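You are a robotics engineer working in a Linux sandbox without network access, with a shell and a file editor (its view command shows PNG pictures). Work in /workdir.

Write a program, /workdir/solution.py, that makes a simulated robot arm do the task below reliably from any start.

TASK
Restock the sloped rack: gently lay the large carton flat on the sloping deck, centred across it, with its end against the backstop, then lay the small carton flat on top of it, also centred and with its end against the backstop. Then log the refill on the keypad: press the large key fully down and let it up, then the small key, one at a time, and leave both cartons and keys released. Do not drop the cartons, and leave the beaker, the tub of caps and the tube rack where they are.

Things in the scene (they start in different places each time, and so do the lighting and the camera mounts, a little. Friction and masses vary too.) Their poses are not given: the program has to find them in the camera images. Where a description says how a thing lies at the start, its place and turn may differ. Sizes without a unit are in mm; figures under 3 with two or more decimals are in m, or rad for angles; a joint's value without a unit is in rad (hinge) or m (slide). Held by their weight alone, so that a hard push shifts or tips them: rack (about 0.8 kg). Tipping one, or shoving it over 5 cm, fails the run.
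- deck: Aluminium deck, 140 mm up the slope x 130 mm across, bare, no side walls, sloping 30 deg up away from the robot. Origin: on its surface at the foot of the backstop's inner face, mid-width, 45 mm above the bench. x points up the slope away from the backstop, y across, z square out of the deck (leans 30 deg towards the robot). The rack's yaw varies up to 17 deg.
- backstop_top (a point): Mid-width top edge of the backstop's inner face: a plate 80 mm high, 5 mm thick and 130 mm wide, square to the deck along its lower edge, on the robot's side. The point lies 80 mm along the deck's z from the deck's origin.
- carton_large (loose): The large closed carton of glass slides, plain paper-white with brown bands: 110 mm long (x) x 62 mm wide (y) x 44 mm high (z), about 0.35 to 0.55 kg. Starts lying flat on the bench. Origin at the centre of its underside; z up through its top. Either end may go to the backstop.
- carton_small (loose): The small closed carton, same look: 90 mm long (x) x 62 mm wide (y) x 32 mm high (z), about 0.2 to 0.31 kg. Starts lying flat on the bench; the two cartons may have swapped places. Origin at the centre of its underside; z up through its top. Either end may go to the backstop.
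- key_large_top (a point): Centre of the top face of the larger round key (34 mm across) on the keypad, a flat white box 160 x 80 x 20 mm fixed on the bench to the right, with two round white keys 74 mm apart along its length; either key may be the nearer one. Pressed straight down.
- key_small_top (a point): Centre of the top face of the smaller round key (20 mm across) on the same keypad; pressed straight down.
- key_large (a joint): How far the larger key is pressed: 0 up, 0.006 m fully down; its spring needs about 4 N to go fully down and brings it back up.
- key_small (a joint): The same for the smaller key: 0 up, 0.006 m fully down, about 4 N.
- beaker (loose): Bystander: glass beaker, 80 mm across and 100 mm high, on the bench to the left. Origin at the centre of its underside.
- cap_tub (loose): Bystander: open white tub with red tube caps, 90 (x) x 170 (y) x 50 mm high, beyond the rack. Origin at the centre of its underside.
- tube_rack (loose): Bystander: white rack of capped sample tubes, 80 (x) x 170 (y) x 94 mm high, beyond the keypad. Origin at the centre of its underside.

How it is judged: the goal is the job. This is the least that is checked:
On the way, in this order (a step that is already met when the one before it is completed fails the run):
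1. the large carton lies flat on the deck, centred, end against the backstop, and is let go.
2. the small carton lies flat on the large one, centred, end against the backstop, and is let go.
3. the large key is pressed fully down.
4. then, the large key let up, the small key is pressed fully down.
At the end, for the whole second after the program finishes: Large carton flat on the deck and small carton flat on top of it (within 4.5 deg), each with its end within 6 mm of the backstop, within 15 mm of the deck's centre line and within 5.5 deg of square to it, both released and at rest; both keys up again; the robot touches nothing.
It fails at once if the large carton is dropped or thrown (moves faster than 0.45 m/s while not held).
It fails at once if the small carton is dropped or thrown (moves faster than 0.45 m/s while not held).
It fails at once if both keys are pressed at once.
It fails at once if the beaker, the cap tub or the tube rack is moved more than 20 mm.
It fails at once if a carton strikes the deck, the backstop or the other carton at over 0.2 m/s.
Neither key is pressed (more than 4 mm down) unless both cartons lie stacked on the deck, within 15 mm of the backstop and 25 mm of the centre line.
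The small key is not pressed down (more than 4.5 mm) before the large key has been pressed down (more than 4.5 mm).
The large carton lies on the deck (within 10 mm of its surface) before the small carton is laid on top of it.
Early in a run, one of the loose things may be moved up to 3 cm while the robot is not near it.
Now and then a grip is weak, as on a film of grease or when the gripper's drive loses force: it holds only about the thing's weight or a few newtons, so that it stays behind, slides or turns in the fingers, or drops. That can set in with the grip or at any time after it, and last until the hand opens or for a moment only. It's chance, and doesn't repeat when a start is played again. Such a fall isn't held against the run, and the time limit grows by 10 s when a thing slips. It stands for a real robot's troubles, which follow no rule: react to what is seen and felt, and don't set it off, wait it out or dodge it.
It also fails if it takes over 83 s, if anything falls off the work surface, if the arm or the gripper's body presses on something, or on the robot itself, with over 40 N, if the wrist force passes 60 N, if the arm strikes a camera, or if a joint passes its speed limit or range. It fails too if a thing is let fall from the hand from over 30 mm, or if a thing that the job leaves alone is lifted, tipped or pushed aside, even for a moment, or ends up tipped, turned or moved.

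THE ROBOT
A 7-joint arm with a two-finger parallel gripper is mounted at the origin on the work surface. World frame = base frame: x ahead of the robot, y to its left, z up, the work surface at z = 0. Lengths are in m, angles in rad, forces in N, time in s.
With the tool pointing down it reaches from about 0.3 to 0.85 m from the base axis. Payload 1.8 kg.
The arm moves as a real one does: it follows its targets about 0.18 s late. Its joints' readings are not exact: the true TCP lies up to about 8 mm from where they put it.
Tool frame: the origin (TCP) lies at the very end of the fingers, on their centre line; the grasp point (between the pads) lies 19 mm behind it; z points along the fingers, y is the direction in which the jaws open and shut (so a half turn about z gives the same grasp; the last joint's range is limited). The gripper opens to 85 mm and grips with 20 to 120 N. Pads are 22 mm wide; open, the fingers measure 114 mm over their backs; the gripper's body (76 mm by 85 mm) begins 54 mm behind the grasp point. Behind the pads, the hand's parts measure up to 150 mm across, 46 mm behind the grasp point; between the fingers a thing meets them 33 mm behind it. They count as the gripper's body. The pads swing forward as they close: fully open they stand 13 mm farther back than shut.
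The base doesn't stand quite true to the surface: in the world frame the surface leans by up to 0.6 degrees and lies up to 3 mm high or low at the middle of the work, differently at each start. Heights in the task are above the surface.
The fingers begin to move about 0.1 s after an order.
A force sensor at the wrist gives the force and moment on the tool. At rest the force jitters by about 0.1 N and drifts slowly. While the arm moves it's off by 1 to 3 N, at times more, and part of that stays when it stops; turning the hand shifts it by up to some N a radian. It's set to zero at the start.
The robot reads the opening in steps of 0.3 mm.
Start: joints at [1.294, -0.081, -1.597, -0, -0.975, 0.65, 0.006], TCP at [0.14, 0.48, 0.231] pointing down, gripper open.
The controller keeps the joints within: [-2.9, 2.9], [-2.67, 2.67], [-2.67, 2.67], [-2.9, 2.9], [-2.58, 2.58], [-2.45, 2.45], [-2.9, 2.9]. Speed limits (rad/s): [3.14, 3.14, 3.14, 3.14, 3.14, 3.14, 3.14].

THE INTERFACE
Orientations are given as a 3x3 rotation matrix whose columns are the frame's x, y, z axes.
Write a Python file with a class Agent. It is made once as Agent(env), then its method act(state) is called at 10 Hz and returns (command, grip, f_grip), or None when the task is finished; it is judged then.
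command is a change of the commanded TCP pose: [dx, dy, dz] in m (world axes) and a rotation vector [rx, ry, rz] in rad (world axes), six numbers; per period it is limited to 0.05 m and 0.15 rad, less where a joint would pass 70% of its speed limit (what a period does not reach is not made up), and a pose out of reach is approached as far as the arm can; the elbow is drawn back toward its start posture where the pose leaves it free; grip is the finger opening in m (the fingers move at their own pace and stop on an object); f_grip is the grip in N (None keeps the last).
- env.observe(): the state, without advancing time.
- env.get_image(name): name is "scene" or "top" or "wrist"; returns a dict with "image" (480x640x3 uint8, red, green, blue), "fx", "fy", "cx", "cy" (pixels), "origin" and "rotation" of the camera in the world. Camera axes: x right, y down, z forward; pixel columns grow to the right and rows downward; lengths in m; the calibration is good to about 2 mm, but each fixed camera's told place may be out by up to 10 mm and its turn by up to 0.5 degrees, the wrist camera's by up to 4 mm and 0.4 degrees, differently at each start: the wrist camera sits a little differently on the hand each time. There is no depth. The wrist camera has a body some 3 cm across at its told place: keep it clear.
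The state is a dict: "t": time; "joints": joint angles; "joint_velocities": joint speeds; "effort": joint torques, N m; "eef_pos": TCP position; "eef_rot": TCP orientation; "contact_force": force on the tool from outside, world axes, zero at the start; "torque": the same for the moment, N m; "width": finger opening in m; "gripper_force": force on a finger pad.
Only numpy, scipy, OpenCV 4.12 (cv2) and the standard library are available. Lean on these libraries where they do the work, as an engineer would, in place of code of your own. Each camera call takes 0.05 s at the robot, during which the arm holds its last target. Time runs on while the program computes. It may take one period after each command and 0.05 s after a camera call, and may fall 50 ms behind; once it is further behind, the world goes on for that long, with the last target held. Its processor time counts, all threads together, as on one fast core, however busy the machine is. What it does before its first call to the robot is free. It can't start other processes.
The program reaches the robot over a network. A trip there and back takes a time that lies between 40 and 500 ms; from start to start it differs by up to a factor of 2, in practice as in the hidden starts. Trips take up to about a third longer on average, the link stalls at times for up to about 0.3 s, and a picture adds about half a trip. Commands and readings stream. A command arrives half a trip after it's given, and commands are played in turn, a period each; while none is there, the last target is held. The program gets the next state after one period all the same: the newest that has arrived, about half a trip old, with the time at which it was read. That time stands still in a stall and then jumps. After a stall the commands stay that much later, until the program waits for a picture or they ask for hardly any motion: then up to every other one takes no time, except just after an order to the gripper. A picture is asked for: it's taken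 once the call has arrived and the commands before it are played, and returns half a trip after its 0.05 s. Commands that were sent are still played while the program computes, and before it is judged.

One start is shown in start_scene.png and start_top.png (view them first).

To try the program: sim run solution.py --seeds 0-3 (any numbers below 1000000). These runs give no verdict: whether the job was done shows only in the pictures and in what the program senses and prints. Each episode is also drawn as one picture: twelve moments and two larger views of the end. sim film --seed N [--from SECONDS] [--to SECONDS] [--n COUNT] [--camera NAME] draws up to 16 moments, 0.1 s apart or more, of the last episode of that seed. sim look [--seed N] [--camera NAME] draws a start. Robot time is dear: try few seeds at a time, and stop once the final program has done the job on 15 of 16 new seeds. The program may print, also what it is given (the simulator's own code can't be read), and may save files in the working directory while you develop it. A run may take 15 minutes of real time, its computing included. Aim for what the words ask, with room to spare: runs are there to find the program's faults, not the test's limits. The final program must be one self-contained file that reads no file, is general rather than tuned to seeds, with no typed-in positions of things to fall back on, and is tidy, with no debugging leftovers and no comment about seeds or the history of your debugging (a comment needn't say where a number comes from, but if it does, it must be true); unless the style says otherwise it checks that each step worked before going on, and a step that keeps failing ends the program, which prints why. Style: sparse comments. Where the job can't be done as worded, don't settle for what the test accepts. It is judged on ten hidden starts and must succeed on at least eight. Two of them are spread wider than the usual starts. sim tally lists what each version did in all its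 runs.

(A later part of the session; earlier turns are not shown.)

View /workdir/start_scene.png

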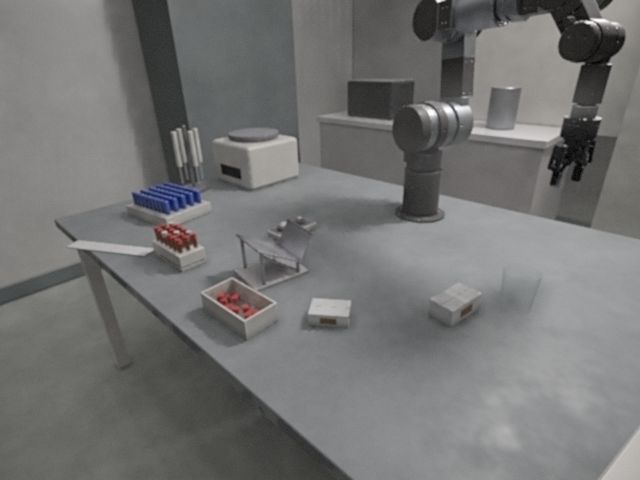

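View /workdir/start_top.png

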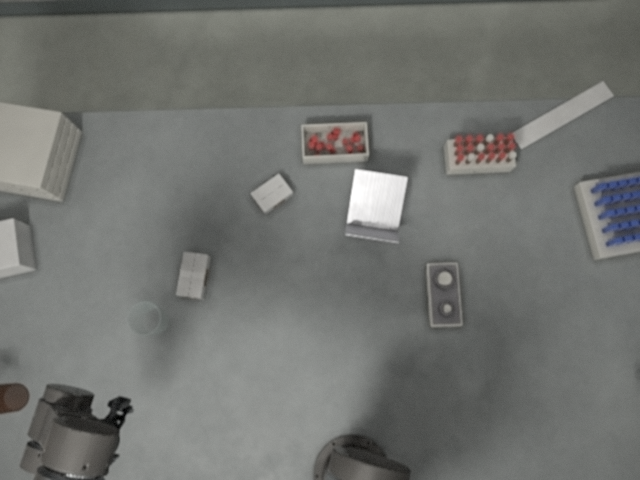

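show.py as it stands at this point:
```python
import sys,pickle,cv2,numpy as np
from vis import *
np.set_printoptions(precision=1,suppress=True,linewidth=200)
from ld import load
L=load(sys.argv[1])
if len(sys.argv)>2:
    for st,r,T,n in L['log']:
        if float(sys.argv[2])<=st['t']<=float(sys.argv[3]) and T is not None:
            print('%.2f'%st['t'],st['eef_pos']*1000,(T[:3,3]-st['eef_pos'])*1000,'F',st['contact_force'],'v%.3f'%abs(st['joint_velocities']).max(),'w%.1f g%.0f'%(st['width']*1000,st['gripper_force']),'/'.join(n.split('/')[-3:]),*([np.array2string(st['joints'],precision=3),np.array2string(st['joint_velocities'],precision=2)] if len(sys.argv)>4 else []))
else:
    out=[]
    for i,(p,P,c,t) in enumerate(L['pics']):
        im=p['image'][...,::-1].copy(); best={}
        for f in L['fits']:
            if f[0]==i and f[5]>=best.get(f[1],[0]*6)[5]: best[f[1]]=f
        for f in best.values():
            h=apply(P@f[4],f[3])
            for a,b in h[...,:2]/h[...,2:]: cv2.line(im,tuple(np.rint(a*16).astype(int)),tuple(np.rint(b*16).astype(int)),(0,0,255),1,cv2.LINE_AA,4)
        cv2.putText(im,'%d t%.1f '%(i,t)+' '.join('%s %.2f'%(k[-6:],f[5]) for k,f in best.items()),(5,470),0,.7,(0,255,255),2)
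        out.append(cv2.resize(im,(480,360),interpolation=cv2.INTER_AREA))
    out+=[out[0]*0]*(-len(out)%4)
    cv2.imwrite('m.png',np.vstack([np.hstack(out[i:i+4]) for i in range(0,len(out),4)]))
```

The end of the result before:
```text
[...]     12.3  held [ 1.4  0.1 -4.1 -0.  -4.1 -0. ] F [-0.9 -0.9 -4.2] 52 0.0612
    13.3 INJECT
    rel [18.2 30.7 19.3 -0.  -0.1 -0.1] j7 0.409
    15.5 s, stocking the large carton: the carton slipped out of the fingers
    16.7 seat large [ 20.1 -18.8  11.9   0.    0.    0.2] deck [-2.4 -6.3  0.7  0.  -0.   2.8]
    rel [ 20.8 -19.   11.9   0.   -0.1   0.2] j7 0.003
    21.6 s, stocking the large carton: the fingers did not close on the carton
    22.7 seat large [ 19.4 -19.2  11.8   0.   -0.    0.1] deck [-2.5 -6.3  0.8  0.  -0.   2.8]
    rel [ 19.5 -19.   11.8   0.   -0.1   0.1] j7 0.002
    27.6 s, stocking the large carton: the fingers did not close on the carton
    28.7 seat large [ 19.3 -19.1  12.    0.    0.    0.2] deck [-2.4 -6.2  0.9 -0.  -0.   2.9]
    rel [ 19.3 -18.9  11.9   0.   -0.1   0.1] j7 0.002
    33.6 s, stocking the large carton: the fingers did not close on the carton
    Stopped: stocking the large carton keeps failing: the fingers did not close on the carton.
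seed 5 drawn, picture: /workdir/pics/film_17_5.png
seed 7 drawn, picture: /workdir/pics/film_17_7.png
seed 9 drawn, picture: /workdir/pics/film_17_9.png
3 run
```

```bash
cd /workdir; sed -i "s/im=p\['image'\]\[...,::-1\].copy()/im=p['image'][...,::-1].astype(np.uint8).copy()/; s/    out+=\[out/    import os; out=out[int(os.environ.get('A',0)):][:20]; out+=[out/" show.py; python3 show.py 27011; cp m.png m2.png; A=4 python3 show.py 7183; python3 show.py 7183 14.9 19.2; python3 show.py 27011 13.2 14.4; python3 show.py 65803 13.2 14.4
```

View /workdir/m.png

View /workdir/m2.png

View /workdir/pics/film_17_9.png

```text
14.95 [645.4 -45.6  94.2] [ -9.5 -46.6   0.5] F [-0.9 -1.5 -4.2] v0.473 w61.5 g50 carry/move/step
15.05 [643.  -59.1  93.7] [ -8.9 -43.2   0.6] F [-0.7 -1.3 -3.9] v0.476 w61.5 g50 carry/move/step
15.15 [640.8 -72.6  93.3] [ -7.4 -33.    0.9] F [-0.6 -0.7 -4.6] v0.470 w61.5 g50 carry/move/step
15.22 [639.1 -81.6  92.7] [ -5.6 -24.1   1.6] F [-0.4 -1.6 -4.5] v0.439 w61.5 g50 move/settle/wait
15.35 [638.6 -96.2  94.1] [-5.2 -9.4  0.2] F [-2.2  1.4  4.1] v0.268 w64.5 g2 move/settle/wait
15.45 [ 637.1 -101.3   93.4] [-3.7 -4.3  0.8] F [-0.1  1.5  2.2] v0.139 w64.5 g1 move/settle/wait
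15.55 [ 634.8 -103.6   92.6] [-1.4 -2.   1.7] F [0.2 0.3 2.1] v0.056 w64.5 g1 move/settle/wait
15.65 [ 633.7 -104.    92.5] [-0.2 -1.6  1.8] F [-1.3  2.7  3.7] v0.081 w62.1 g3 move/settle/wait
15.75 [ 633.4 -105.1   92.8] [ 0.1 -0.5  1.4] F [ 0.8 -1.7 -0.9] v0.032 w60.9 g50 move/settle/wait
15.85 [ 633.2 -105.1   92.8] [ 0.4 -0.7  1.6] F [ 0.6 -0.2 -0.9] v0.006 w60.9 g50 lay/move/step
16.47 [ 632.6 -105.3   92.9] [ 1.6 -1.2  3.1] F [ 0.2 -1.3 -4.2] v0.004 w60.9 g50 lay/move/step
16.57 [ 632.5 -105.3   93. ] [ 1.9 -1.6  3.9] F [-0.4 -1.5 -4.4] v0.015 w60.9 g50 lay/move/step
16.67 [ 632.3 -105.4   93.6] [ 2.1 -1.5  3.3] F [-1.  -1.2 -4.7] v0.042 w60.9 g50 move/settle/wait
16.77 [ 633.2 -106.1   95.6] [ 1.2 -0.8  1.4] F [-1.  -1.5 -5.3] v0.046 w60.9 g50 move/settle/wait
16.87 [ 635.  -106.8   98.1] [-0.6 -0.1 -1.2] F [-0.4 -1.8 -4.5] v0.025 w60.9 g50 move/settle/wait
16.97 [ 635.1 -106.9   98.4] [-0.6 -0.3 -1.3] F [-0.9 -1.4 -4.6] v0.019 w60.9 g50 touch/touch/step
17.22 [ 634.8 -106.9   98.3] [-0.5 -0.7 -1.7] F [-0.7 -1.7 -4.6] v0.005 w60.9 g50 touch/touch/step
17.32 [ 634.8 -106.8   98.2] [-0.6 -1.1 -2.2] F [-0.9 -1.7 -4.7] v0.004 w60.9 g50 touch/touch/step
17.42 [ 634.7 -107.1   97.8] [-0.7 -1.1 -2.3] F [-0.9 -1.8 -4.7] v0.013 w60.9 g50 touch/touch/step
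17.52 [ 634.2 -107.4   96.9] [-0.3 -1.2 -1.9] F [-1.1 -1.5 -5.3] v0.030 w60.9 g50 touch/touch/step
17.62 [ 634.2 -107.8   96.7] [-0.3 -1.  -2.1] F [-0.6 -1.2 -4.5] v0.017 w60.9 g50 touch/touch/step
17.72 [ 633.8 -108.1   96.2] [ 0.  -0.9 -2. ] F [-0.8 -1.4 -5. ] v0.014 w60.9 g50 touch/touch/step
17.82 [ 633.9 -108.4   96. ] [-0.1 -0.8 -2.3] F [-1.1 -1.4 -5. ] v0.022 w60.9 g50 touch/touch/step
17.92 [ 634.8 -108.8   96.2] [-1.  -0.5 -3. ] F [-0.9 -0.8 -4.8] v0.020 w60.9 g50 touch/touch/step
18.02 [ 635.3 -109.2   96. ] [-1.7 -0.3 -3.3] F [-0.9 -1.2 -3.9] v0.014 w60.9 g50 touch/touch/step
18.12 [ 634.2 -109.1   94.3] [-0.5 -0.4 -2. ] F [-1.2 -1.3 -4.7] v0.021 w60.9 g50 touch/touch/step
18.22 [ 634.2 -109.2   93.9] [-1.  -0.2 -0.6] F [-3.2 -0.9 -1.5] v0.018 w60.9 g50 stock/lay/step
18.32 [ 634.7 -109.4   93.9] [-1.9  0.  -0.8] F [-3.5 -0.5  0.4] v0.009 w60.9 g50 touch/touch/step
18.42 [ 635.1 -109.5   93.9] [-2.6  0.2 -1. ] F [-3.4 -0.5  1.5] v0.006 w60.9 g50 touch/touch/step
18.52 [ 635.1 -109.5   93.9] [-2.9  0.3 -1.2] F [-4.4  0.   4.6] v0.009 w60.9 g51 touch/touch/step
18.62 [ 635.2 -109.6   93.9] [-3.4  0.4 -1.4] F [-4.4  0.   7.1] v0.013 w60.9 g51 touch/touch/step
18.72 [ 635.3 -109.7   93.9] [-3.9  0.5 -1.6] F [-5.   0.2  8.8] v0.015 w60.9 g51 touch/touch/step
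18.82 [ 635.4 -109.7   93.8] [-4.3  0.6 -1.8] F [-5.3  0.1 10.8] v0.012 w60.9 g51 touch/touch/step
18.92 [ 635.5 -109.8   93.9] [-4.4  0.7 -1.8] F [-4.8  0.1 10.7] v0.012 w60.9 g51 release/set_fingers/wait
19.02 [ 635.5 -109.7   93.8] [-4.4  0.7 -1.7] F [-3.6 -0.2  9.4] v0.010 w60.9 g51 release/set_fingers/wait
19.12 [ 634.2 -109.6   92.5] [-3.1  0.5 -0.4] F [ 0.3 -1.6  0.8] v0.053 w64.5 g0 release/set_fingers/wait
13.28 [612.5  78.9 112.3] [  6.  -43.2  -2. ] F [-1.  -1.4 -4.1] v0.376 w61.2 g52 carry/move/step
13.38 [614.1  65.9 111.5] [  6.6 -43.7  -1.8] F [-1.8 -1.6 -4.4] v0.398 w61.2 g52 carry/move/step
13.47 [616.5  52.7 111.1] [  6.5 -43.8  -2. ] F [-2.2 -0.6 -1.2] v0.407 w64.2 g0 carry/move/step
13.57 [619.3  39.7 111.8] [  5.8 -44.3  -3.2] F [-1.2  0.7 -1. ] v0.409 w64.5 g0 carry/move/step
13.68 [621.1  25.8 111. ] [  6.3 -43.9  -3. ] F [-1.1 -1.2 -1. ] v0.402 w64.5 g0 carry/move/step
13.78 [623.3  12.3 110.4] [  6.2 -43.9  -3. ] F [-1.6 -0.8 -0. ] v0.398 w64.5 g0 carry/move/step
13.88 [625.5  -1.1 109.8] [  5.7 -40.5  -2.9] F [-1.3 -0.8 -0.5] v0.389 w59.7 g0 carry/move/step
13.97 [627.7 -14.6 109.2] [  3.5 -27.1  -2.2] F [-0.5 -1.  -0.3] v0.379 w45.0 g0 release/set_fingers/wait
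14.07 [629.9 -27.6 108.6] [  1.4 -14.   -1.6] F [-1.5 -1.1 -0.2] v0.319 w30.0 g0 release/set_fingers/wait
14.18 [631.4 -37.3 108. ] [-0.2 -4.3 -1. ] F [-1.4 -2.1 -0.5] v0.164 w25.8 g0 release/set_fingers/wait
14.28 [631.8 -40.4 107.7] [-0.6 -1.2 -0.7] F [-1.4 -1.3 -0.6] v0.069 w40.8 g0 release/set_fingers/wait
14.38 [632.1 -41.  107.7] [-0.8 -0.6 -0.7] F [-1.  -1.2 -0.9] v0.026 w55.5 g0 release/set_fingers/wait
13.23 [512.9 142.3  61.6] [ 15.2 -44.4  10.4] F [-0.4 -0.2 -4.8] v0.560 w61.5 g50 carry/move/step
13.33 [516.8 129.3  65.3] [ 16.2 -44.3  10.5] F [ 0.4  0.3 -4.1] v0.602 w61.5 g50 carry/move/step
13.43 [520.2 116.3  68.9] [ 17.6 -44.2  10.7] F [ 0.6 -0.8 -3.4] v0.658 w61.5 g50 carry/move/step
13.53 [524.5 103.6  72.6] [ 18.1 -44.3  10.9] F [-0.7 -0.8 -0.3] v0.722 w63.6 g0 carry/move/step
13.63 [531.6  90.8  78.2] [ 15.8 -44.4   9. ] F [ 0.3 -0.6 -0.3] v0.805 w64.5 g0 carry/move/step
13.73 [535.9  78.2  81.9] [ 16.4 -44.7   9.2] F [ 0.9 -2.2 -0.3] v0.908 w64.5 g0 carry/move/step
13.83 [540.5  67.   85.8] [ 16.3 -45.7   8.9] F [ 0.2 -0.9  0.3] v1.039 w64.5 g0 carry/move/step
13.93 [545.2  53.6  89.5] [ 15.4 -42.2   8.1] F [ 1.3 -1.   0.4] v1.202 w62.1 g0 carry/move/step
14.03 [549.7  39.2  93. ] [ 10.9 -27.7   4.6] F [ 0.1 -0.8 -0.5] v1.369 w47.7 g0 release/set_fingers/wait
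14.13 [553.8  25.5  96.3] [  6.7 -14.    1.3] F [-0.8 -0.1  0.1] v1.420 w32.4 g0 release/set_fingers/wait
14.23 [557.   15.9  99.1] [ 3.5 -4.5 -1.5] F [ 0.8 -0.7  0.3] v0.849 w23.7 g0 release/set_fingers/wait
14.33 [558.8  12.  100.7] [ 1.7 -0.6 -3.1] F [ 0.3 -0.8  0.2] v0.369 w38.1 g0 release/set_fingers/wait
```

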